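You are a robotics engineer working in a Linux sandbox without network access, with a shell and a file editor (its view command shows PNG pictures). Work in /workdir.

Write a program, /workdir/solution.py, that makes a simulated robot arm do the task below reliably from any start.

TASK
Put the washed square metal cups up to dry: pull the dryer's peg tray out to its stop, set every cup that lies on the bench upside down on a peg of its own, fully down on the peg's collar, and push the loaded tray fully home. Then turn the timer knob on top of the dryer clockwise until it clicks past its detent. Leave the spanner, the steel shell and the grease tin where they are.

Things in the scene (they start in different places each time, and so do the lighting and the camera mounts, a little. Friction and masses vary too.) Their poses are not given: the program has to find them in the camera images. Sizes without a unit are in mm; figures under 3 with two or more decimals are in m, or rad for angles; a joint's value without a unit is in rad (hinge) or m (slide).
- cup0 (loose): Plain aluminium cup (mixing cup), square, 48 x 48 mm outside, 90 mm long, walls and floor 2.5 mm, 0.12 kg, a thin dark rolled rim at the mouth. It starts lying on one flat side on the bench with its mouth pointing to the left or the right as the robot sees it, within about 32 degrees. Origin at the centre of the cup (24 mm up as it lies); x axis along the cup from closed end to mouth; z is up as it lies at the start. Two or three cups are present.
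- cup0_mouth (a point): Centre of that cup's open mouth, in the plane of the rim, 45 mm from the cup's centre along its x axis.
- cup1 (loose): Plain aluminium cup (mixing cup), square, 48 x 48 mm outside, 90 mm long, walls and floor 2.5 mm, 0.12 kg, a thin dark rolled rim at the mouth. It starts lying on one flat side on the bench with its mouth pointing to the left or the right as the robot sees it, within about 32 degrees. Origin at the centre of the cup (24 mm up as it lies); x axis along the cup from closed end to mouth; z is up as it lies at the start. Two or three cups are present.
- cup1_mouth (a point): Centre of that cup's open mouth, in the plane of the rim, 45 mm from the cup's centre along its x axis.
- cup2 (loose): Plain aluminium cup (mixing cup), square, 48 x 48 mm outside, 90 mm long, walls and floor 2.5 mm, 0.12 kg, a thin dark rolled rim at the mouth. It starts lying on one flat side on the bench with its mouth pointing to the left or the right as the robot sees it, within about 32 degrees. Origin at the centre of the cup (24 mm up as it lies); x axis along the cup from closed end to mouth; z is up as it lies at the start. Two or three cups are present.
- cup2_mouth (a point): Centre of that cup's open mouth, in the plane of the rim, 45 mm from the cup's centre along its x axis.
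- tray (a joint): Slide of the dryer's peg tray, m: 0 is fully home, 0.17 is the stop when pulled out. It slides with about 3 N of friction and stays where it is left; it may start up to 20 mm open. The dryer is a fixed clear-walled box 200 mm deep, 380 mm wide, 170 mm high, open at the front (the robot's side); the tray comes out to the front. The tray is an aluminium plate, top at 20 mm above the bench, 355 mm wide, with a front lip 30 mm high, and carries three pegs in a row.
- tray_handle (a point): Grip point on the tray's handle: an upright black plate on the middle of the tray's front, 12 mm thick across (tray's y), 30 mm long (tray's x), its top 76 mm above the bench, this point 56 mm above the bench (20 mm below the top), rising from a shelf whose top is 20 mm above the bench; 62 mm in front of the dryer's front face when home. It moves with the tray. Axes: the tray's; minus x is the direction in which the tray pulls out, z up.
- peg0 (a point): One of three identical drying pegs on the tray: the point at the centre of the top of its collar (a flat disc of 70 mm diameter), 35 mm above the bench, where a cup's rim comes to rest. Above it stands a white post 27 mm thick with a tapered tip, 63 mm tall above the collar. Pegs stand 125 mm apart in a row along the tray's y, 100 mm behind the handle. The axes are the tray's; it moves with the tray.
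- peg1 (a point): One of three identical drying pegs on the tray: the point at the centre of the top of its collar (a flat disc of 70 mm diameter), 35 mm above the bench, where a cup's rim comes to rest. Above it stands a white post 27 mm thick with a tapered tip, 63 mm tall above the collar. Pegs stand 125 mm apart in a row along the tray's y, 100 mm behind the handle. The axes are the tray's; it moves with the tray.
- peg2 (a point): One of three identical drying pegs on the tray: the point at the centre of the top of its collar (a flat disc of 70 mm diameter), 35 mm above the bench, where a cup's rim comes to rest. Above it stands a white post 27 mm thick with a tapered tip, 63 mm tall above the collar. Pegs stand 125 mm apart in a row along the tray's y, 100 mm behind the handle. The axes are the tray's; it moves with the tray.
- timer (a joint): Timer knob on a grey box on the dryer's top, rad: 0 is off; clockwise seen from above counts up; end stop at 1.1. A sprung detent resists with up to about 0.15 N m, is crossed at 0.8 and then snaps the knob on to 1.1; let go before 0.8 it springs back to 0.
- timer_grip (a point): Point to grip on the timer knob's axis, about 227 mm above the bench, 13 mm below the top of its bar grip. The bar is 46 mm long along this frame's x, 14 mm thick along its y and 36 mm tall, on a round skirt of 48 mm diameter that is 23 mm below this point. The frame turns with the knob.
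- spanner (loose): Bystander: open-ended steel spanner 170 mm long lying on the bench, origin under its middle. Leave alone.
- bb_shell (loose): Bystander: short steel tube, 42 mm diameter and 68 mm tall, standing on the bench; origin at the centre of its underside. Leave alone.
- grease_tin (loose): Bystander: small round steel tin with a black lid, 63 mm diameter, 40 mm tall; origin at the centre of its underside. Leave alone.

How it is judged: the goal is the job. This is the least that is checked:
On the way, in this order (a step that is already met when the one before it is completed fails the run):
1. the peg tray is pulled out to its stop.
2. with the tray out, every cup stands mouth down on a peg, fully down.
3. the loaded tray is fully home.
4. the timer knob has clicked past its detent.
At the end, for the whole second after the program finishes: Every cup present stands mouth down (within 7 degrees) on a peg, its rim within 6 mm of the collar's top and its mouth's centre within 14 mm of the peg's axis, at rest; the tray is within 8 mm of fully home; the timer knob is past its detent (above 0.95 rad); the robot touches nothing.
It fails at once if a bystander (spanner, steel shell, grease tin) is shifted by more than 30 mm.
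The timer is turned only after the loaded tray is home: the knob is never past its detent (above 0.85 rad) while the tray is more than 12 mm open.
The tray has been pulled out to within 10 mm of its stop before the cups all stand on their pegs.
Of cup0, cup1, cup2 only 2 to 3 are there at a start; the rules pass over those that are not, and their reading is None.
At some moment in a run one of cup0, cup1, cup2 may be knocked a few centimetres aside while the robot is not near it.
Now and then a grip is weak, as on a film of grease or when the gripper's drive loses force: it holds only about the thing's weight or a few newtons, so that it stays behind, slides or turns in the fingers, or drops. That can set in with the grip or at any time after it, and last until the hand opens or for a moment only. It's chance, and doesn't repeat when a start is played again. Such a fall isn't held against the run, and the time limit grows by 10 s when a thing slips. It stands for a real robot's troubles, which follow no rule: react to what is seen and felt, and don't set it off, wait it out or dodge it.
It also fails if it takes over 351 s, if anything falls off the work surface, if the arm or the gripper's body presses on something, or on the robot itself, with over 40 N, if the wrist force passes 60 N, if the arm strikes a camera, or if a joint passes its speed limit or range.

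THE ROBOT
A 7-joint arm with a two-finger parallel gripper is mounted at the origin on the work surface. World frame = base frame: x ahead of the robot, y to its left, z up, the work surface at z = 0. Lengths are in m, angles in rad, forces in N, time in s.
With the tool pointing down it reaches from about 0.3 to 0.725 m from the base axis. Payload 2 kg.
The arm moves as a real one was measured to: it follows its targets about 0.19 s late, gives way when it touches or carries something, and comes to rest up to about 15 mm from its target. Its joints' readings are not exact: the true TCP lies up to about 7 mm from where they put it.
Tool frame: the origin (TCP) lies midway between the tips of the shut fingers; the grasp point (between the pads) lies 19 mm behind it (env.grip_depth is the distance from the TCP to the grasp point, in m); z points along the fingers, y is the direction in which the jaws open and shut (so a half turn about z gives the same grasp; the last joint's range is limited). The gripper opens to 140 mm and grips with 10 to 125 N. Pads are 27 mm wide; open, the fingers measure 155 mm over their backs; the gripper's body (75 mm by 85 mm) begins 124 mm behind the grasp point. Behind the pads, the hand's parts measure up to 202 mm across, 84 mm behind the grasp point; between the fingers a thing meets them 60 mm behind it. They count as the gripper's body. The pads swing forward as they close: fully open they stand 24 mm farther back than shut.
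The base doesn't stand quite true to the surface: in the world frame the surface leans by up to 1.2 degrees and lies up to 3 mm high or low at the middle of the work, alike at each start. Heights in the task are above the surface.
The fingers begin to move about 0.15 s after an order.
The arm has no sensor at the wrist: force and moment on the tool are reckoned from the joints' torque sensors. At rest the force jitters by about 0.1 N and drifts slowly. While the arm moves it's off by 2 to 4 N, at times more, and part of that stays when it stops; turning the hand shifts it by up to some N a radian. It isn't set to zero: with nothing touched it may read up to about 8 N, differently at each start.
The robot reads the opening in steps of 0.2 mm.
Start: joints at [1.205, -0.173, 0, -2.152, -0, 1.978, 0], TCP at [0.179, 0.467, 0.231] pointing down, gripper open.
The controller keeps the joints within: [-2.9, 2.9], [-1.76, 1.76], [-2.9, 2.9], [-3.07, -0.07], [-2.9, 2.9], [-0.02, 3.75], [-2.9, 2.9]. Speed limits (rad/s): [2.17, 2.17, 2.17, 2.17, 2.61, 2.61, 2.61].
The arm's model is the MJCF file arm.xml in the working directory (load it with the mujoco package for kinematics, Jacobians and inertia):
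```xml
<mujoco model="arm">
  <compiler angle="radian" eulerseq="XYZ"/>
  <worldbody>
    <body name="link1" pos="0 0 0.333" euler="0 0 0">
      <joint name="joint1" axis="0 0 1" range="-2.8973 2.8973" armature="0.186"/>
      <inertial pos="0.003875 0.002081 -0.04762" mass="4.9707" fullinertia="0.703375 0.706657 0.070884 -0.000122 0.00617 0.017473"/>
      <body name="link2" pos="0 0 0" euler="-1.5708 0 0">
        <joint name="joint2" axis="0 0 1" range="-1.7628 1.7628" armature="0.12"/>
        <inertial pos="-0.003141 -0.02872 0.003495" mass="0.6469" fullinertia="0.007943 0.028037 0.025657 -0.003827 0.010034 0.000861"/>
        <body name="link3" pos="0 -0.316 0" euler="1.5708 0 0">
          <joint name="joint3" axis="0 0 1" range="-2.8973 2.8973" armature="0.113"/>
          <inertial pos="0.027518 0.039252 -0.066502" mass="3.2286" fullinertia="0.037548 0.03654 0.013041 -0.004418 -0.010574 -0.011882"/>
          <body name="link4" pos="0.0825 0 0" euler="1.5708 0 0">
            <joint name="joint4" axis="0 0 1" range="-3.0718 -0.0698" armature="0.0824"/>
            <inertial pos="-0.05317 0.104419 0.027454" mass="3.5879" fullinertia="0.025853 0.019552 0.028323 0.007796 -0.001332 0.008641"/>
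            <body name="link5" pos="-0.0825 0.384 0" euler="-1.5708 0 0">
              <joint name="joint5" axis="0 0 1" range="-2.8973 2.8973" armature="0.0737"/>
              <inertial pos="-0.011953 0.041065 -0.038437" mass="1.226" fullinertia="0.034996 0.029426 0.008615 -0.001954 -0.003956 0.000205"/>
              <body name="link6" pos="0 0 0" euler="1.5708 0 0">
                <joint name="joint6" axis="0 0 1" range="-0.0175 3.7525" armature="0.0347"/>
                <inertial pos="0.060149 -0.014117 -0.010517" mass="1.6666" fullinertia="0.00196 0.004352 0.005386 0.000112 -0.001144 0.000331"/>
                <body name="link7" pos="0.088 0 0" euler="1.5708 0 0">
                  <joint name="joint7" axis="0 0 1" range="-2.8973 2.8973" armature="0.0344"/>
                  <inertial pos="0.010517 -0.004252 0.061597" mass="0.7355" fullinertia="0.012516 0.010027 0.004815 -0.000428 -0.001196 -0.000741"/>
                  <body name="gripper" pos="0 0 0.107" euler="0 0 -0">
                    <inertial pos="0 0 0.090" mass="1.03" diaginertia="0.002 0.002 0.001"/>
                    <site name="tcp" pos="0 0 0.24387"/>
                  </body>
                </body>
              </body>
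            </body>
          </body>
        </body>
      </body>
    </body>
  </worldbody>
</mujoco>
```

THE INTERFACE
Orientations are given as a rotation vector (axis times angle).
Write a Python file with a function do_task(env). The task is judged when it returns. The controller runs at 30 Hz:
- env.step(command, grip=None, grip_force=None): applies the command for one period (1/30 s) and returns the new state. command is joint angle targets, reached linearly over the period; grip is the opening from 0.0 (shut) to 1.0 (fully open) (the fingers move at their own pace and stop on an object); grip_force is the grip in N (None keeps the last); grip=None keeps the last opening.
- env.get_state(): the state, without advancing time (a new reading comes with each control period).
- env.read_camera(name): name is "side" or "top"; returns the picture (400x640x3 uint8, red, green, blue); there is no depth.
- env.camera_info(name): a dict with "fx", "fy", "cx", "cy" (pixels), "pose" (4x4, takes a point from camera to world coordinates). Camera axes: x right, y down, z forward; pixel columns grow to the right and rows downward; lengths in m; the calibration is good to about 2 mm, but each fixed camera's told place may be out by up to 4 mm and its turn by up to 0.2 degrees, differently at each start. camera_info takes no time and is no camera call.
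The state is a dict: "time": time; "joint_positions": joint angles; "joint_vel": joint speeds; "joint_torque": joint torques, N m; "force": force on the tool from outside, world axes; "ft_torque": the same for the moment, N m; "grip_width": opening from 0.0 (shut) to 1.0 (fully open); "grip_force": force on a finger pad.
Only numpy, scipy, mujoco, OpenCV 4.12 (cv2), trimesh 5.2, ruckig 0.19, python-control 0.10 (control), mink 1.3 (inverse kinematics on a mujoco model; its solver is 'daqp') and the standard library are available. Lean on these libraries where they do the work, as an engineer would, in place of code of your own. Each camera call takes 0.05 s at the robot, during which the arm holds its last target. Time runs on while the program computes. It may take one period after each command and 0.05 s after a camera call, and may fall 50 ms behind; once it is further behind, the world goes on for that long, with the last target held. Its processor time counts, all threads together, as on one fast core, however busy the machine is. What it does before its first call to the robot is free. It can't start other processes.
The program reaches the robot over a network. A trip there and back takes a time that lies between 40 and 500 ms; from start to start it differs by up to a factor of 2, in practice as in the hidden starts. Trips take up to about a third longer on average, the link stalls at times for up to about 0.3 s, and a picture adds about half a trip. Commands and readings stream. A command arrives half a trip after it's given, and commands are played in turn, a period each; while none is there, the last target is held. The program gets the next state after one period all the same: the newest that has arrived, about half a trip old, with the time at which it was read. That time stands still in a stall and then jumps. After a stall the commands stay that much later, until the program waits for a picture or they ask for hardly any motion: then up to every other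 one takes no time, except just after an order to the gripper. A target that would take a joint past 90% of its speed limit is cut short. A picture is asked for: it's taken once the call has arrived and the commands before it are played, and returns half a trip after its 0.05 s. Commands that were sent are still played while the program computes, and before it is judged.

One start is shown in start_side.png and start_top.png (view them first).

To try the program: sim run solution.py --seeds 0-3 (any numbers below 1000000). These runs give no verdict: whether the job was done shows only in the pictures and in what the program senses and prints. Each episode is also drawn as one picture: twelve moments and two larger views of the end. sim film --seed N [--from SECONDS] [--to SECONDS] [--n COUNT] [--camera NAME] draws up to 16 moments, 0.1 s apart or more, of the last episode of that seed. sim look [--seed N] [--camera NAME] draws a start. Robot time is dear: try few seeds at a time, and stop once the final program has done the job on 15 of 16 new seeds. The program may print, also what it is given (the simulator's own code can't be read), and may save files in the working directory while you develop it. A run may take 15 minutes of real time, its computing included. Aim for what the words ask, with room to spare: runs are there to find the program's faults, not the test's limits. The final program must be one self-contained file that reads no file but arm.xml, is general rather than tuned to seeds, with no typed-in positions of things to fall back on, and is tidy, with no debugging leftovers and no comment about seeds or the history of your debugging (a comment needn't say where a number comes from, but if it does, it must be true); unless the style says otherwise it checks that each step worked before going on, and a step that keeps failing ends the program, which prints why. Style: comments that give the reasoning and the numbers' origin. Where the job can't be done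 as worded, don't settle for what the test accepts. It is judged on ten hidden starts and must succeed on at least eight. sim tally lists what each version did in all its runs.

View /workdir/start_side.png

View /workdir/start_top.png

```bash
cd /workdir; ls -la; sim --help; sim run --help; sim film --help; sim look --help; nproc; python -V
```

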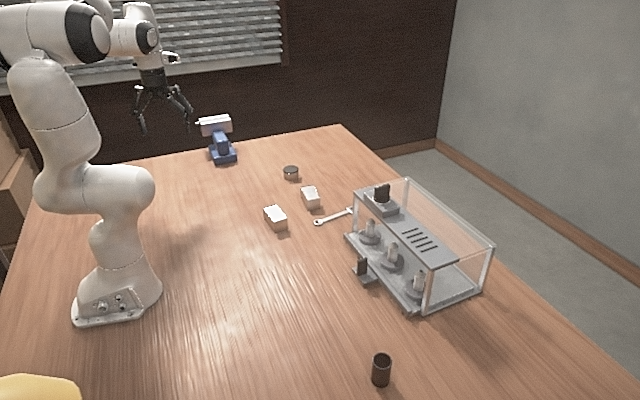

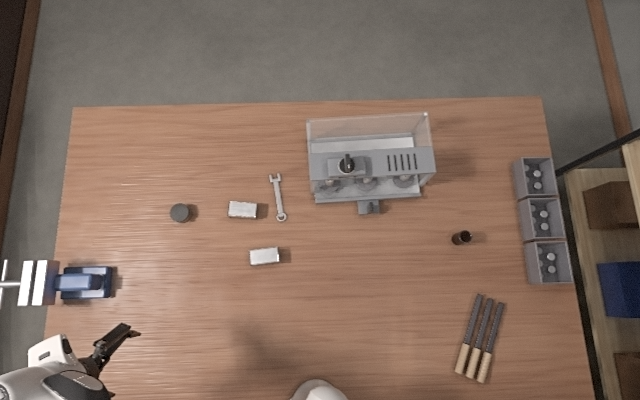

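```text
total 724
drwxr-xr-x  3 agent agent   4096 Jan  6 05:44 .
drwxr-xr-x 23 root  root    4096 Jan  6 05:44 ..
-rw-r--r--  1 agent agent   2535 Jan  1  1970 arm.xml
drwxr-xr-x  2 agent agent   4096 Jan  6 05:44 pics
-rw-r--r--  1 agent agent 399221 Jan  1  1970 start_side.png
-rw-r--r--  1 agent agent 319964 Jan  1  1970 start_top.png
usage: sim [-h] {run,look,film,tally} ...

positional arguments:
  {run,look,film,tally}

options:
  -h, --help            show this help message and exit
usage: sim run [-h] [--seeds SEEDS] [--film] program

positional arguments:
  program

options:
  -h, --help     show this help message and exit
  --seeds SEEDS
  --film
usage: sim film [-h] [--seed SEED] [--from START] [--to STOP] [--n N]
                [--camera CAMERA]

options:
  -h, --help       show this help message and exit
  --seed SEED
  --from START
  --to STOP
  --n N
  --camera CAMERA
usage: sim look [-h] [--seed SEED] [--camera CAMERA]

options:
  -h, --help       show this help message and exit
  --seed SEED
  --camera CAMERA
4
Python 3.13.15
```

```bash
cd /workdir; cat arm.xml | head -5; ls pics; sim look --seed 1; sim look --seed 2 --camera top; ls pics; sim tally
```

```text
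<mujoco model="arm">
  <compiler angle="radian" eulerseq="XYZ"/>
  <worldbody>
    <body name="link1" pos="0 0 0.333" euler="0 0 0">
      <joint name="joint1" axis="0 0 1" range="-2.8973 2.8973" armature="0.186"/>
picture: /workdir/pics/look_1.png
picture: /workdir/pics/look_2.png
look_1.png
look_2.png
no runs yet
```

View /workdir/pics/look_1.png

View /workdir/pics/look_2.png

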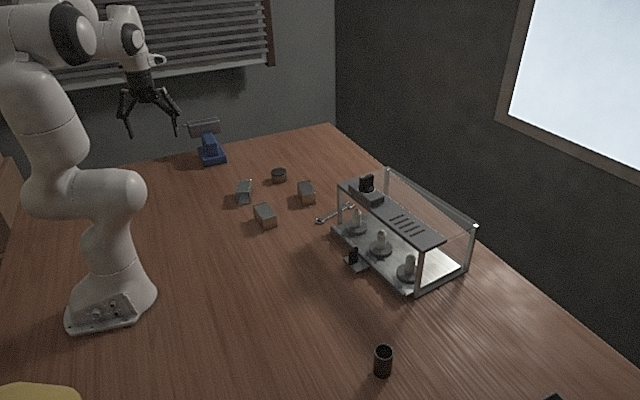

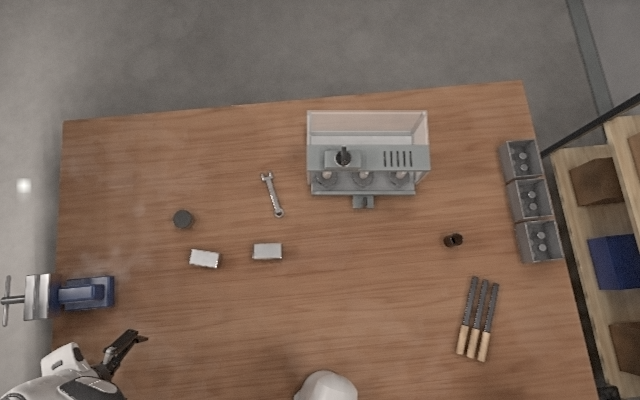

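```bash
cd /workdir; mkdir -p data dev; cat > dev/cap.py <<'E'
import numpy as np, pickle, os, time
def do_task(env):
    d={}
    s=env.get_state(); print(s, env.grip_depth)
    for c in('top','side'):
        d[c+'_info']=env.camera_info(c)
        d[c]=[]
        for i in range(3):
            d[c].append(env.read_camera(c)); print(env.get_state()['time'],end=' ')
    d['s']=s
    n=len([f for f in os.listdir('/workdir/data') if f.startswith('cap')])
    pickle.dump(d,open('/workdir/data/cap_%d.pkl'%int(time.time()*1000),'wb'))
    print(d['top_info'],d['side_info'])
E
time sim run dev/cap.py --seeds 0-1; ls data pics
```

```text
seed 0: ran (2.78 s)
  peaks (forces smoothed over 0.04 s; joint_speed as a share of its limit): {'wrist_N': 0.03, 'joint_speed': 0.0}
  printed:
    {'time': 0.0, 'joint_positions': array([ 1.20496964e+00, -1.73747334e-01,  5.79719742e-05, -2.15228358e+00,
           -8.46531843e-08,  1.97816684e+00,  5.72749470e-05]), 'joint_vel': array([-0.00344578, -0.00142913, -0.0027387 ,  0.00021551,  0.00156291,
            0.00546726,  0.00080025]), 'joint_torque': array([  0.83302961, -28.48099891,   0.58782141,  25.01370993,
             1.08049882,   2.02299599,  -0.17156338]), 'force': array([ 2.58632393,  3.11727257, -5.10318613]), 'ft_torque': array([ 0.37234305, -0.6490186 , -0.20901554]), 'grip_force': 0.0, 'grip_width': 1.0003142857142857} 0.0188
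    0.175 0.4 0.6333 0.9167 1.1667 1.4083 {'fx': 381.19964575501274, 'fy': 381.19964575501274, 'cx': 315.9247897338802, 'cy': 200.68178089672378, 'pose': array([[-0.02325162, -0.97474372,  0.2221127 ,  0.33084184],
           [-0.99960798,  0.02613374,  0.01004533, -0.04808071],
           [-0.01559626, -0.22179205, -0.97496925,  1.26024641],
           [ 0.        ,  0.        ,  0.        ,  1.        ]])} {'fx': 403.7514336926673, 'fy': 403.7514336926673, 'cx': 326.89831942686044, 'cy': 201.87509232653517, 'pose': array([[ 0.90946711, -0.21781737,  0.35415416,  0.16870914],
           [-0.41572266, -0.49001977,  0.76619534, -0.94358328],
           [ 0.00665188, -0.84405937, -0.53620848,  0.78200937],
           [ 0.        ,  0.        ,  0.        ,  1.        ]])}
seed 1: ran (2.71 s)
  peaks (forces smoothed over 0.04 s; joint_speed as a share of its limit): {'wrist_N': 0.03, 'joint_speed': 0.0}
  printed:
    {'time': 0.0, 'joint_positions': array([ 1.20500629e+00, -1.73713748e-01,  6.86285251e-06, -2.15232006e+00,
            1.02680029e-05,  1.97826378e+00, -1.51628264e-05]), 'joint_vel': array([-0.00294737, -0.00016333,  0.00376411,  0.00316411,  0.00199076,
            0.00288009,  0.00177674]), 'joint_torque': array([  0.93438243, -26.27814807,   0.77399242,  25.47944744,
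             0.66858384,   3.3286608 ,  -0.17693464]), 'force': array([-0.0479014 , -4.29340832, -1.35158422]), 'ft_torque': array([-0.19663327,  0.06159755, -0.20920751]), 'grip_force': 0.0, 'grip_width': 1.0003142857142857} 0.0188
    0.1583 0.4 0.625 0.85 1.125 1.35 {'fx': 381.19964575501274, 'fy': 381.19964575501274, 'cx': 315.9247897338802, 'cy': 200.68178089672378, 'pose': array([[-0.03916894, -0.97250627,  0.22955903,  0.31572605],
           [-0.99898993,  0.04317483,  0.01245179, -0.03856653],
           [-0.02202061, -0.22883944, -0.97321509,  1.28296771],
           [ 0.        ,  0.        ,  0.        ,  1.        ]])} {'fx': 403.7514336926673, 'fy': 403.7514336926673, 'cx': 326.89831942686044, 'cy': 201.87509232653517, 'pose': array([[ 0.9014454 , -0.25501391,  0.34980579,  0.16816761],
           [-0.43218245, -0.48388978,  0.76096584, -0.92923738],
           [-0.02478943, -0.83714908, -0.54641276,  0.79637863],
           [ 0.        ,  0.        ,  0.        ,  1.        ]])}
2 run
data:
cap_1799214329767.pkl
cap_1799214330638.pkl

pics:
look_1.png
look_2.png

real	0m5.824s
user	0m0.025s
sys	0m0.012s
```

```bash
cd /workdir; sed -i '/print(d\[/d; s/print(s, env.grip_depth)/pass/' dev/cap.py; sim run dev/cap.py --seeds 2-19 | grep -v peaks | grep -v printed | paste - - ; cd data; i=0; for f in $(ls cap_*|sort); do mv $f s$i.pkl; i=$((i+1)); done; ls
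cd ..; cat > dev/mont.py <<'E'
import pickle,cv2,numpy as np,sys
def load(i): return pickle.load(open(f'/workdir/data/s{i}.pkl','rb'))
if __name__=='__main__':
  for cam,box in(('top',(140,90,500,320)),('side',(190,130,550,360))):
    for k in range(2):
        ims=[cv2.resize(load(i)[cam][0][box[1]:box[3],box[0]:box[2]],None,fx=1.5,fy=1.5,interpolation=cv2.INTER_CUBIC) for i in range(k*9,k*9+9)]
        m=np.vstack([np.hstack(ims[j*3:j*3+3]) for j in range(3)])
        cv2.imwrite(f'pics/m_{cam}{k}.png',m[...,::-1])
E
python dev/mont.py
```

View /workdir/pics/m_top0.png

View /workdir/pics/m_side0.png

```text
seed 2: ran (2.8 s)	    0.25 0.4917 0.7167 0.9583 1.2083 1.4417 
seed 3: ran (2.65 s)	    0.1667 0.4 0.625 0.8417 1.0667 1.2917 
seed 4: ran (2.53 s)	    0.1583 0.35 0.5667 0.7667 0.9583 1.1667 
seed 5: ran (2.97 s)	    0.1167 0.55 0.8 1.0583 1.3417 1.6 
seed 6: ran (2.84 s)	    0.175 0.4083 0.6417 0.875 1.2417 1.4667 
seed 7: ran (3.22 s)	    0.2167 0.525 0.85 1.15 1.5167 1.8333 
seed 8: ran (2.89 s)	    0.2 0.475 0.7333 1.0083 1.2583 1.525 
seed 9: ran (2.88 s)	    0.2 0.45 0.6917 0.9833 1.2583 1.5167 
seed 10: ran (3.15 s)	    0.225 0.5 0.775 1.125 1.45 1.775 
seed 11: ran (3.03 s)	    0.1917 0.475 0.7833 1.0917 1.3917 1.6583 
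seed 12: ran (2.71 s)	    0.175 0.4083 0.65 0.8917 1.1167 1.35 
seed 13: ran (2.72 s)	    0.15 0.4 0.65 0.875 1.1167 1.3583 
seed 14: ran (2.93 s)	    0.2083 0.475 0.7333 1.0 1.275 1.5417 
seed 15: ran (2.96 s)	    0.2167 0.4667 0.7417 1.025 1.2917 1.5833 
seed 16: ran (3.06 s)	    0.2 0.4833 0.7833 1.125 1.4083 1.675 
seed 17: ran (2.78 s)	    0.1833 0.425 0.6833 0.8833 1.175 1.425 
seed 18: ran (3.08 s)	    0.225 0.525 0.8083 1.1083 1.375 1.7 
seed 19: ran (2.8 s)	    0.275 0.4917 0.7417 0.95 1.2 1.4417 
18 run	
s0.pkl
s1.pkl
s10.pkl
s11.pkl
s12.pkl
s13.pkl
s14.pkl
s15.pkl
s16.pkl
s17.pkl
s18.pkl
s19.pkl
s2.pkl
s3.pkl
s4.pkl
s5.pkl
s6.pkl
s7.pkl
s8.pkl
s9.pkl
```

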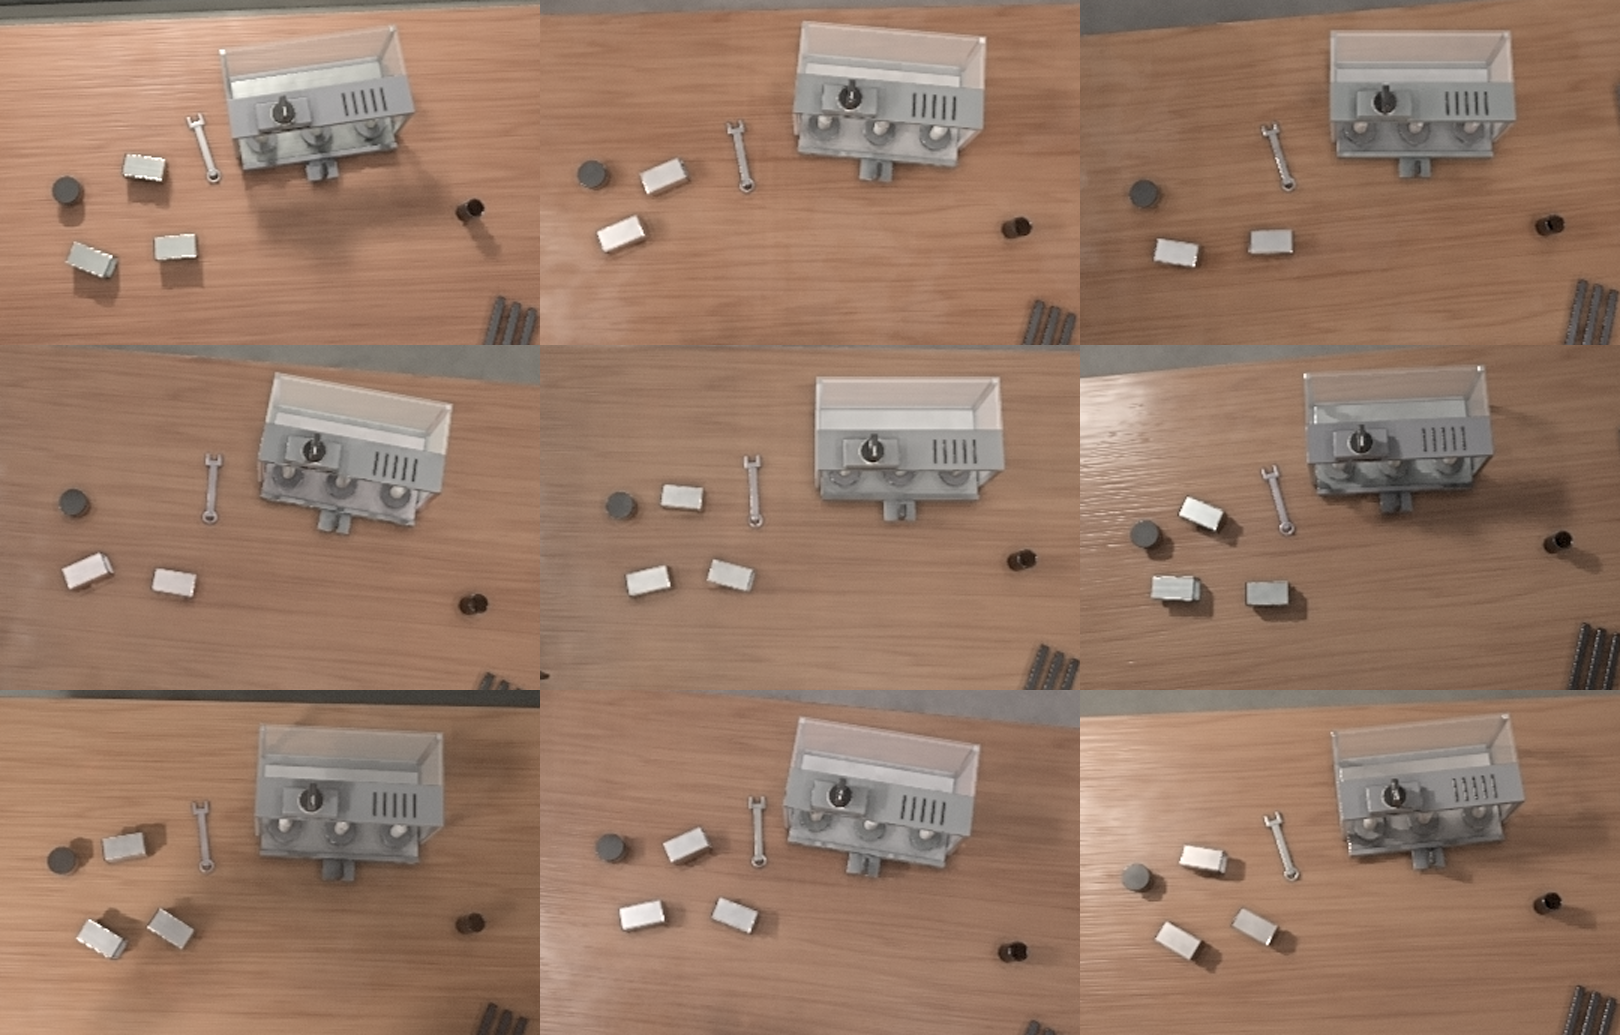

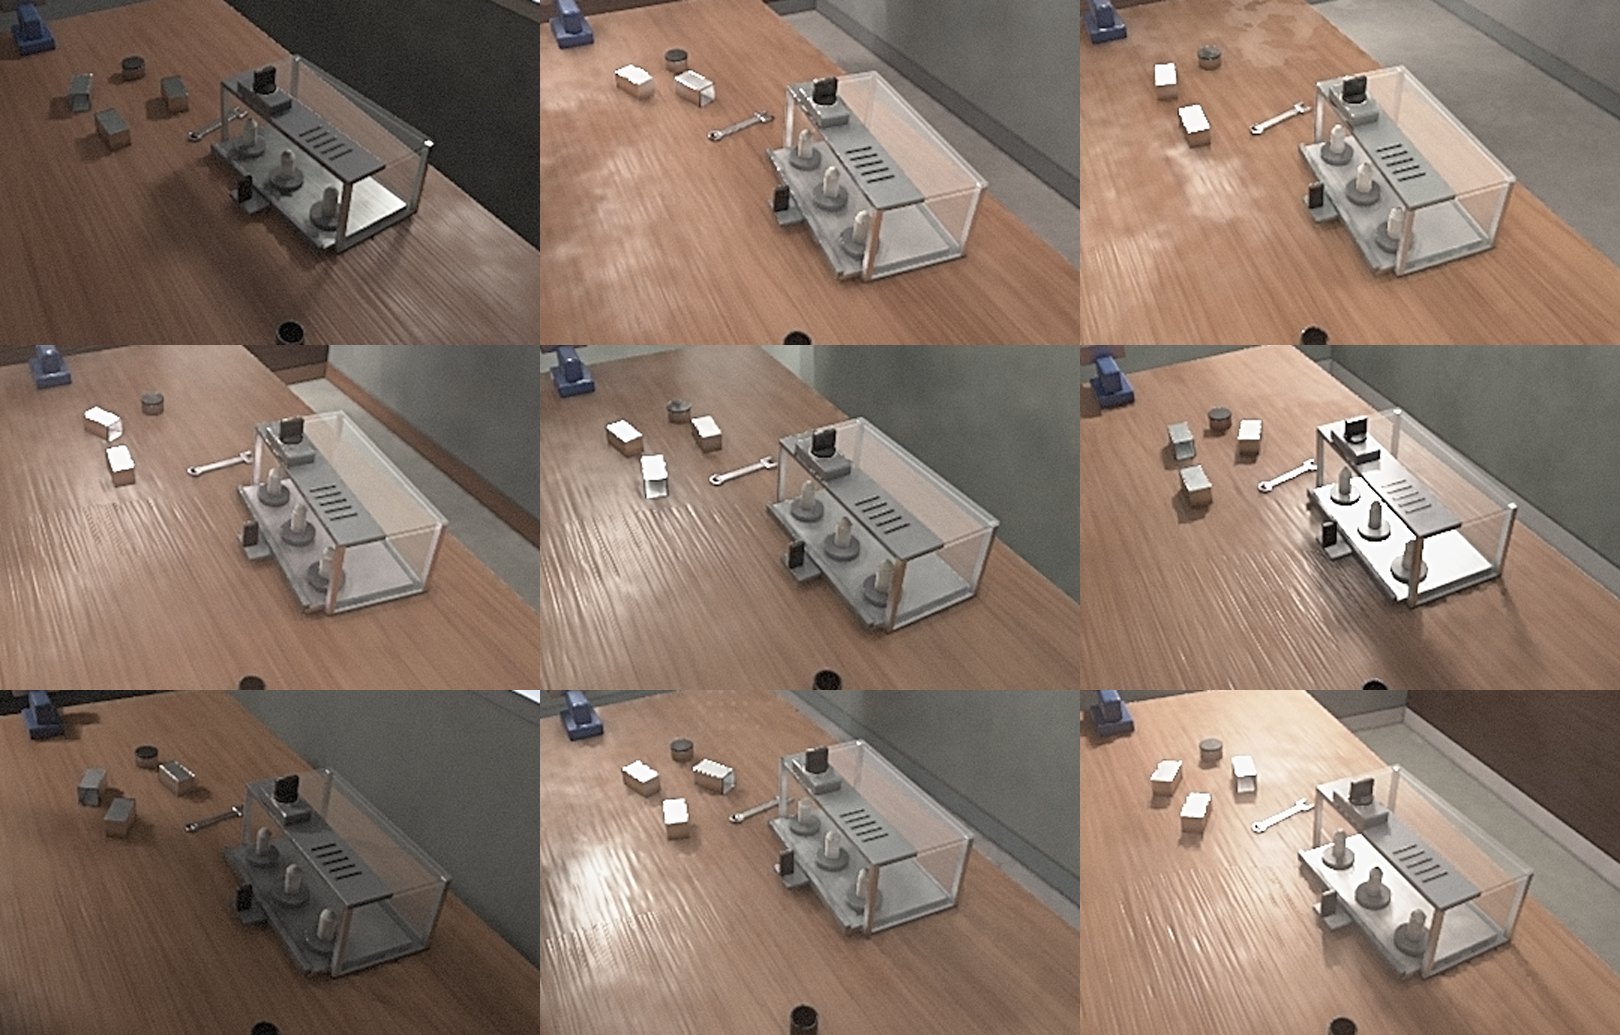

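```bash
cd /workdir; cat > dev/z.py <<'E'
import sys; sys.path.insert(0,'dev')
from mont import *
def proj(info,P):
    T=info['pose'];c=(np.asarray(P,float)-T[:3,3])@T[:3,:3]
    return np.stack([info['fx']*c[...,0]/c[...,2]+info['cx'],info['fy']*c[...,1]/c[...,2]+info['cy']],-1)
def crop(d,cam,P,w,h,f,avg=True):
    im=np.mean(d[cam],0).astype(np.uint8) if avg else d[cam][0]
    u,v=proj(d[cam+'_info'],P).astype(int)
    return cv2.resize(im[v-h//2:v+h//2,u-w//2:u+w//2],None,fx=f,fy=f,interpolation=cv2.INTER_CUBIC)
if __name__=='__main__':
  rows=[np.hstack([crop(load(i),c,[.66,-.17,.08],170,140,5) for c in('top','side')]) for i in(1,4)]
  cv2.imwrite('pics/z.png',np.vstack(rows)[...,::-1])
  rows=[np.hstack([crop(load(i),c,[.47,.24,.02],110,90,4,False) for c in('top','side') ]) for i in(0,5,6,8,7,4)]
  cv2.imwrite('pics/z2.png',np.hstack([np.vstack(rows[:3]),np.vstack(rows[3:])])[...,::-1])
E
python dev/z.py
```

View /workdir/pics/z.png

View /workdir/pics/z2.png

View /workdir/pics/m_top1.png

View /workdir/pics/m_side1.png

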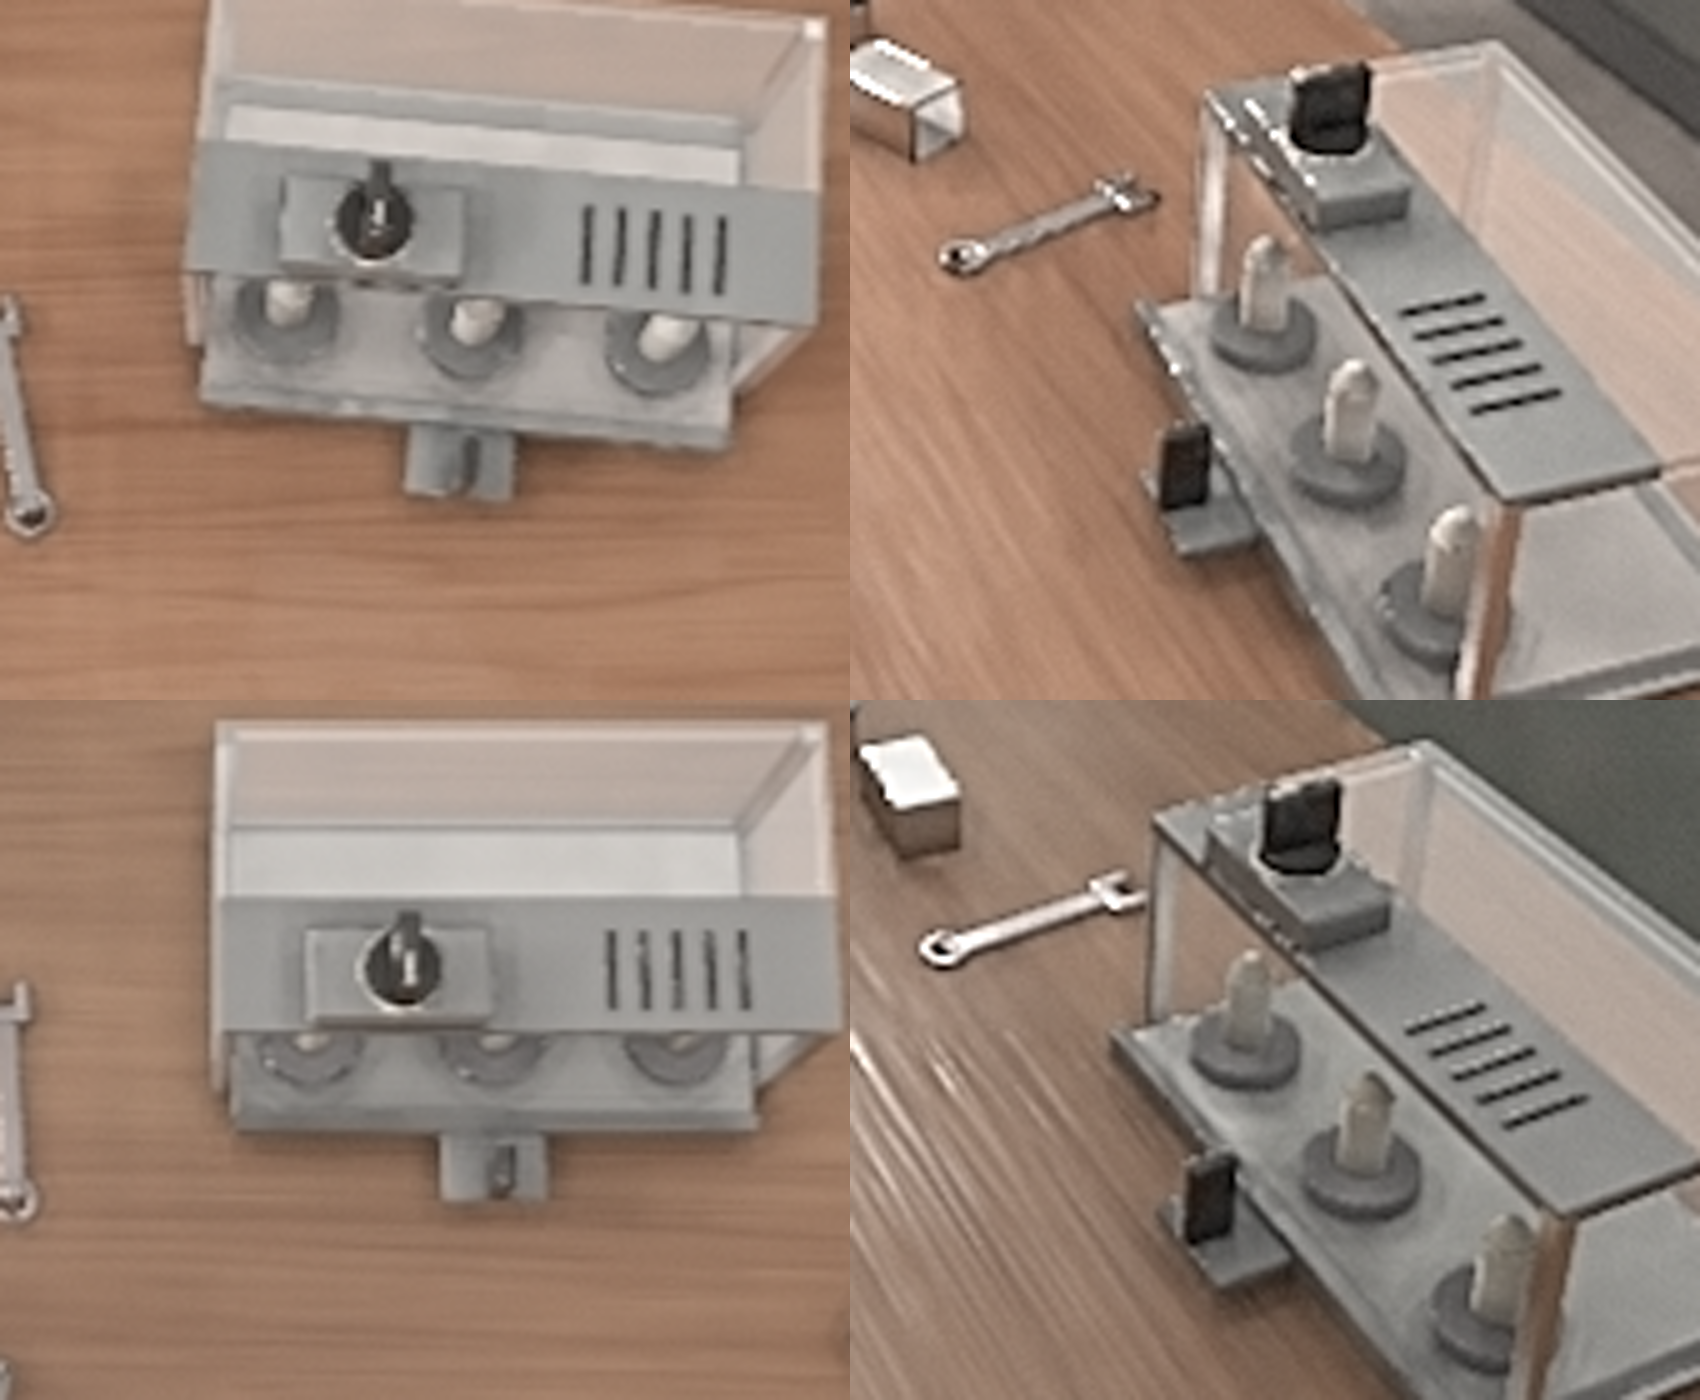

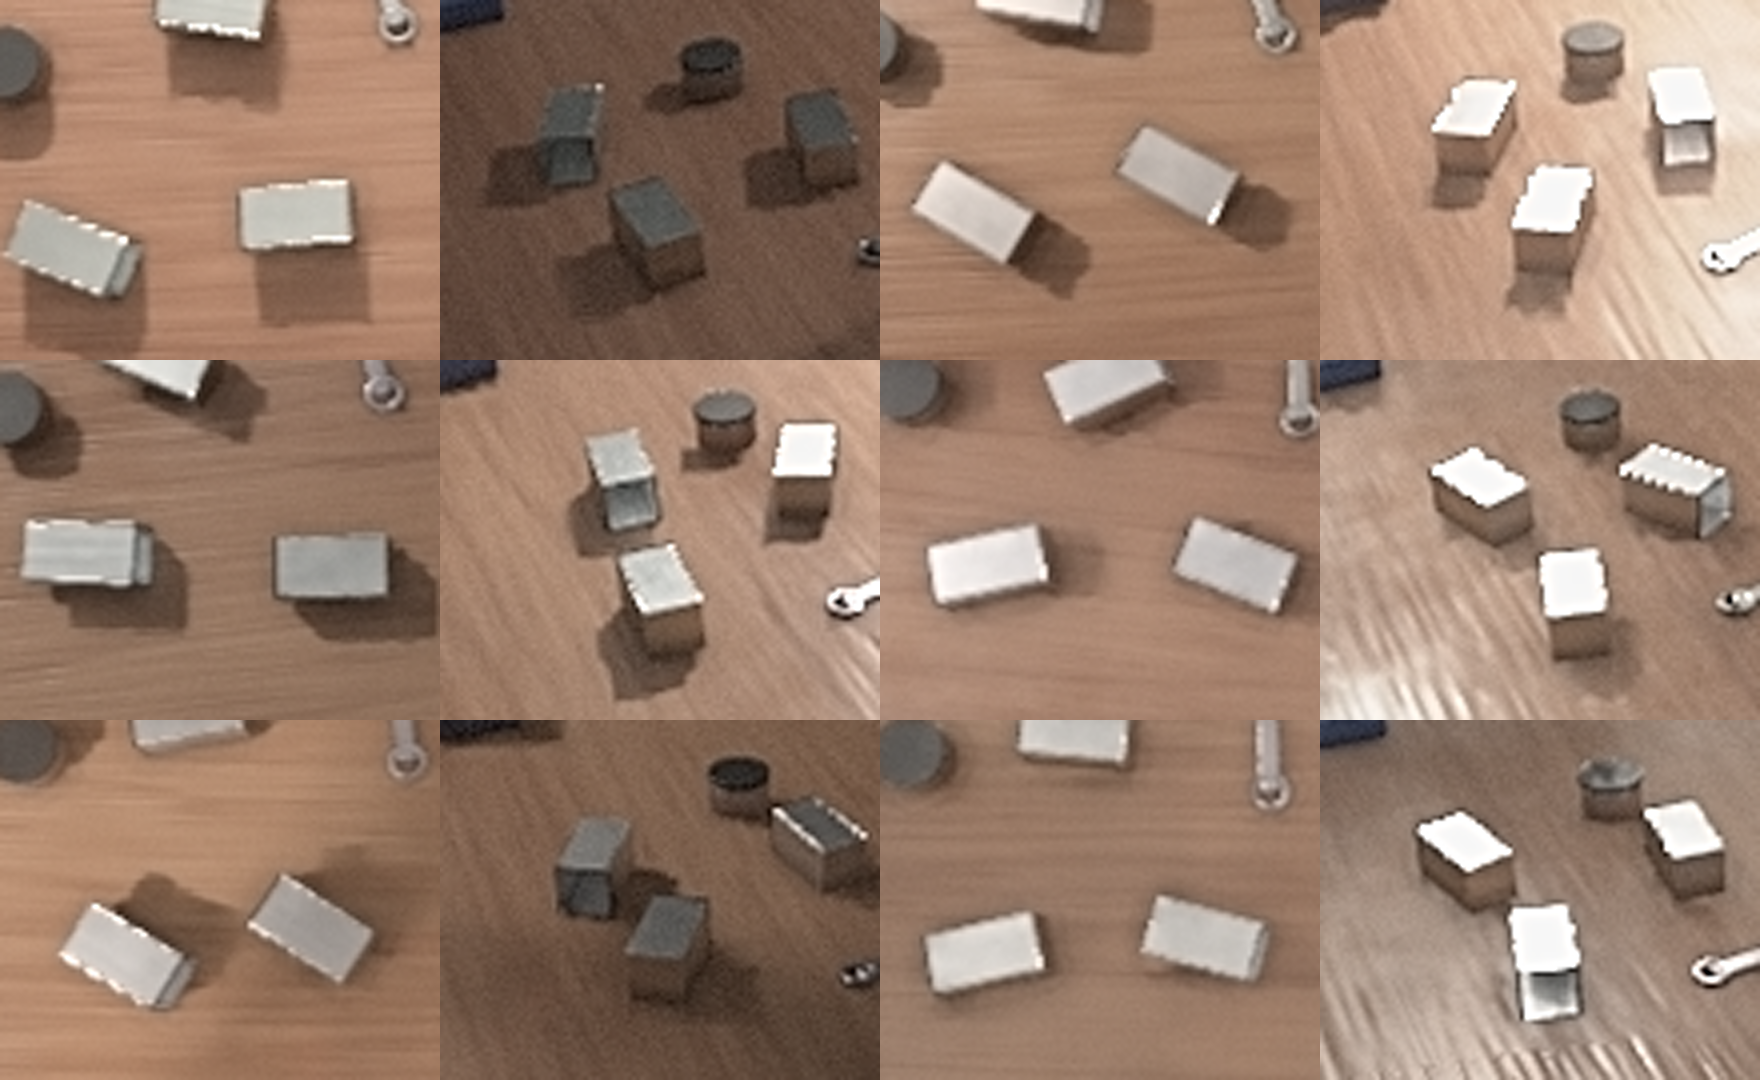

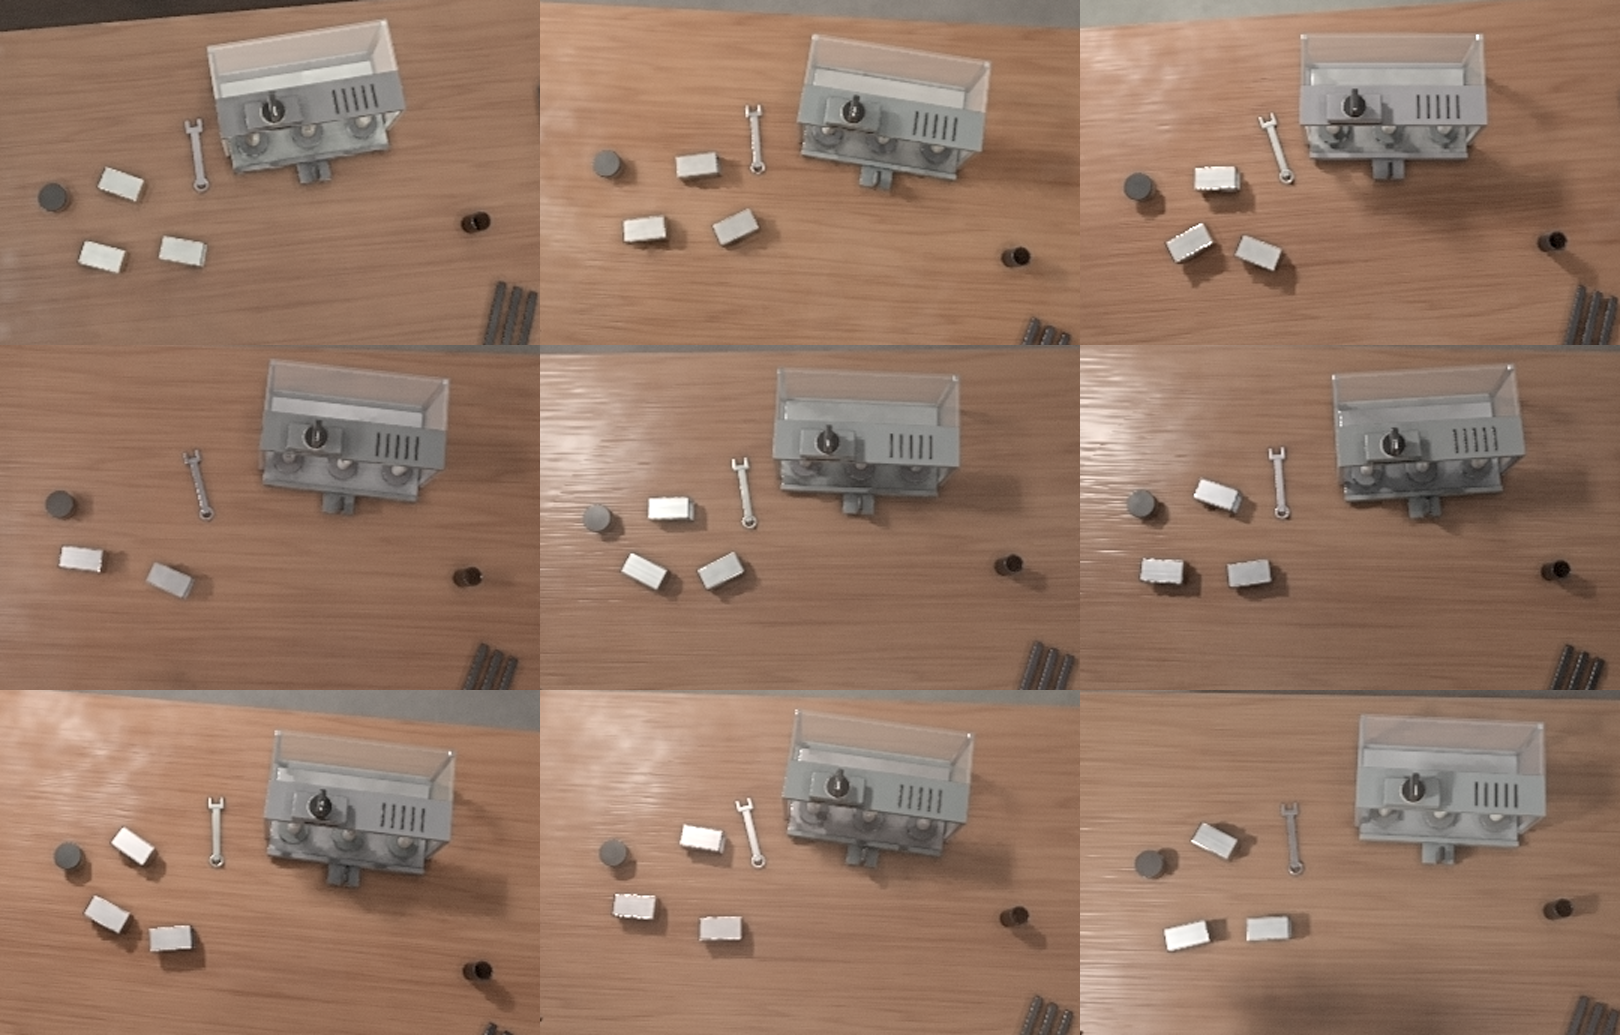

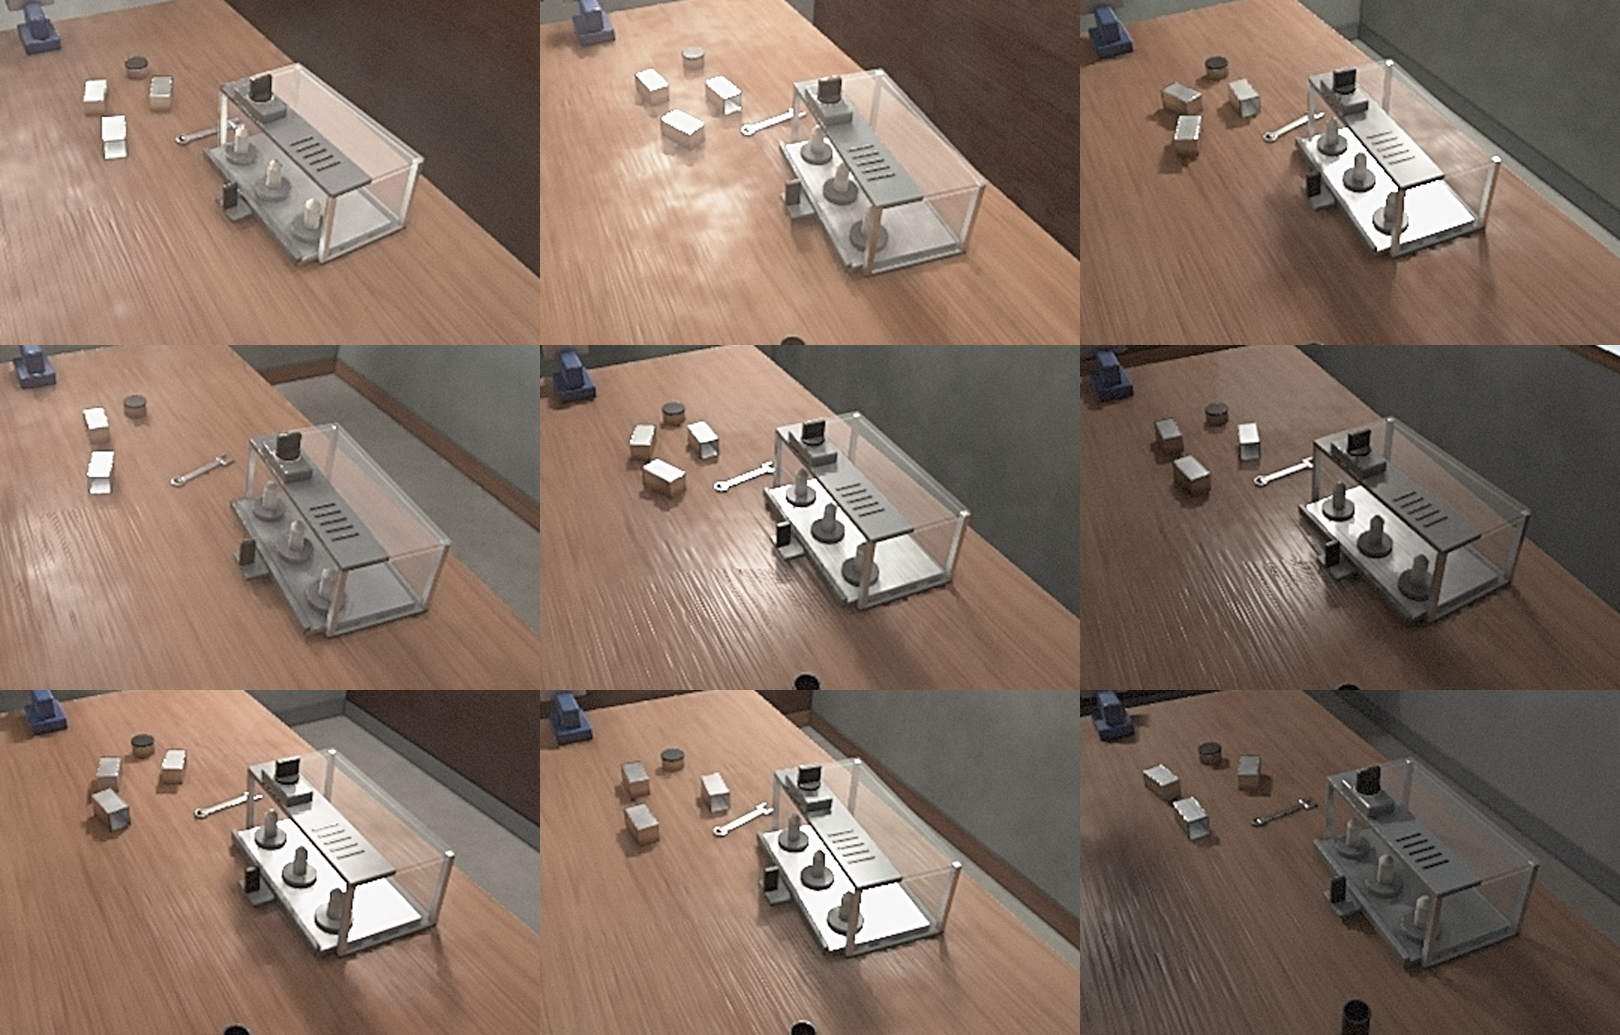

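```bash
cd /workdir; cat > dev/r.py <<'E'
import sys; sys.path.insert(0,'dev')
from z import *
def rect(d,cam,z,x0=.5,x1=.9,y0=-.4,y1=.1,res=.0006):
    im=np.mean(d[cam],0).astype(np.uint8)
    xs=np.arange(x1,x0,-res);ys=np.arange(y1,y0,-res)
    P=np.stack(np.broadcast_arrays(xs[:,None],ys[None],z),-1)
    uv=proj(d[cam+'_info'],P).astype(np.float32)
    o=cv2.remap(im,uv[...,0],uv[...,1],cv2.INTER_CUBIC)
    for x in np.arange(x0,x1,.05):
        r=int((x1-x)/res);cv2.line(o,(0,r),(15,r),(0,0,255));cv2.putText(o,'%.2f'%x,(15,r),0,.4,(0,0,255))
    for y in np.arange(y0,y1,.05):
        r=int((y1-y)/res);cv2.line(o,(r,0),(r,15),(0,0,255));cv2.putText(o,'%.2f'%y,(r,25),0,.4,(0,0,255))
    return o
d=load(4)
cv2.imwrite('pics/z.png',np.vstack([np.hstack([rect(d,c,z) for c in('top','side')]) for z in(.17,.02)])[...,::-1])
E
python dev/r.py
```

View /workdir/pics/z.png

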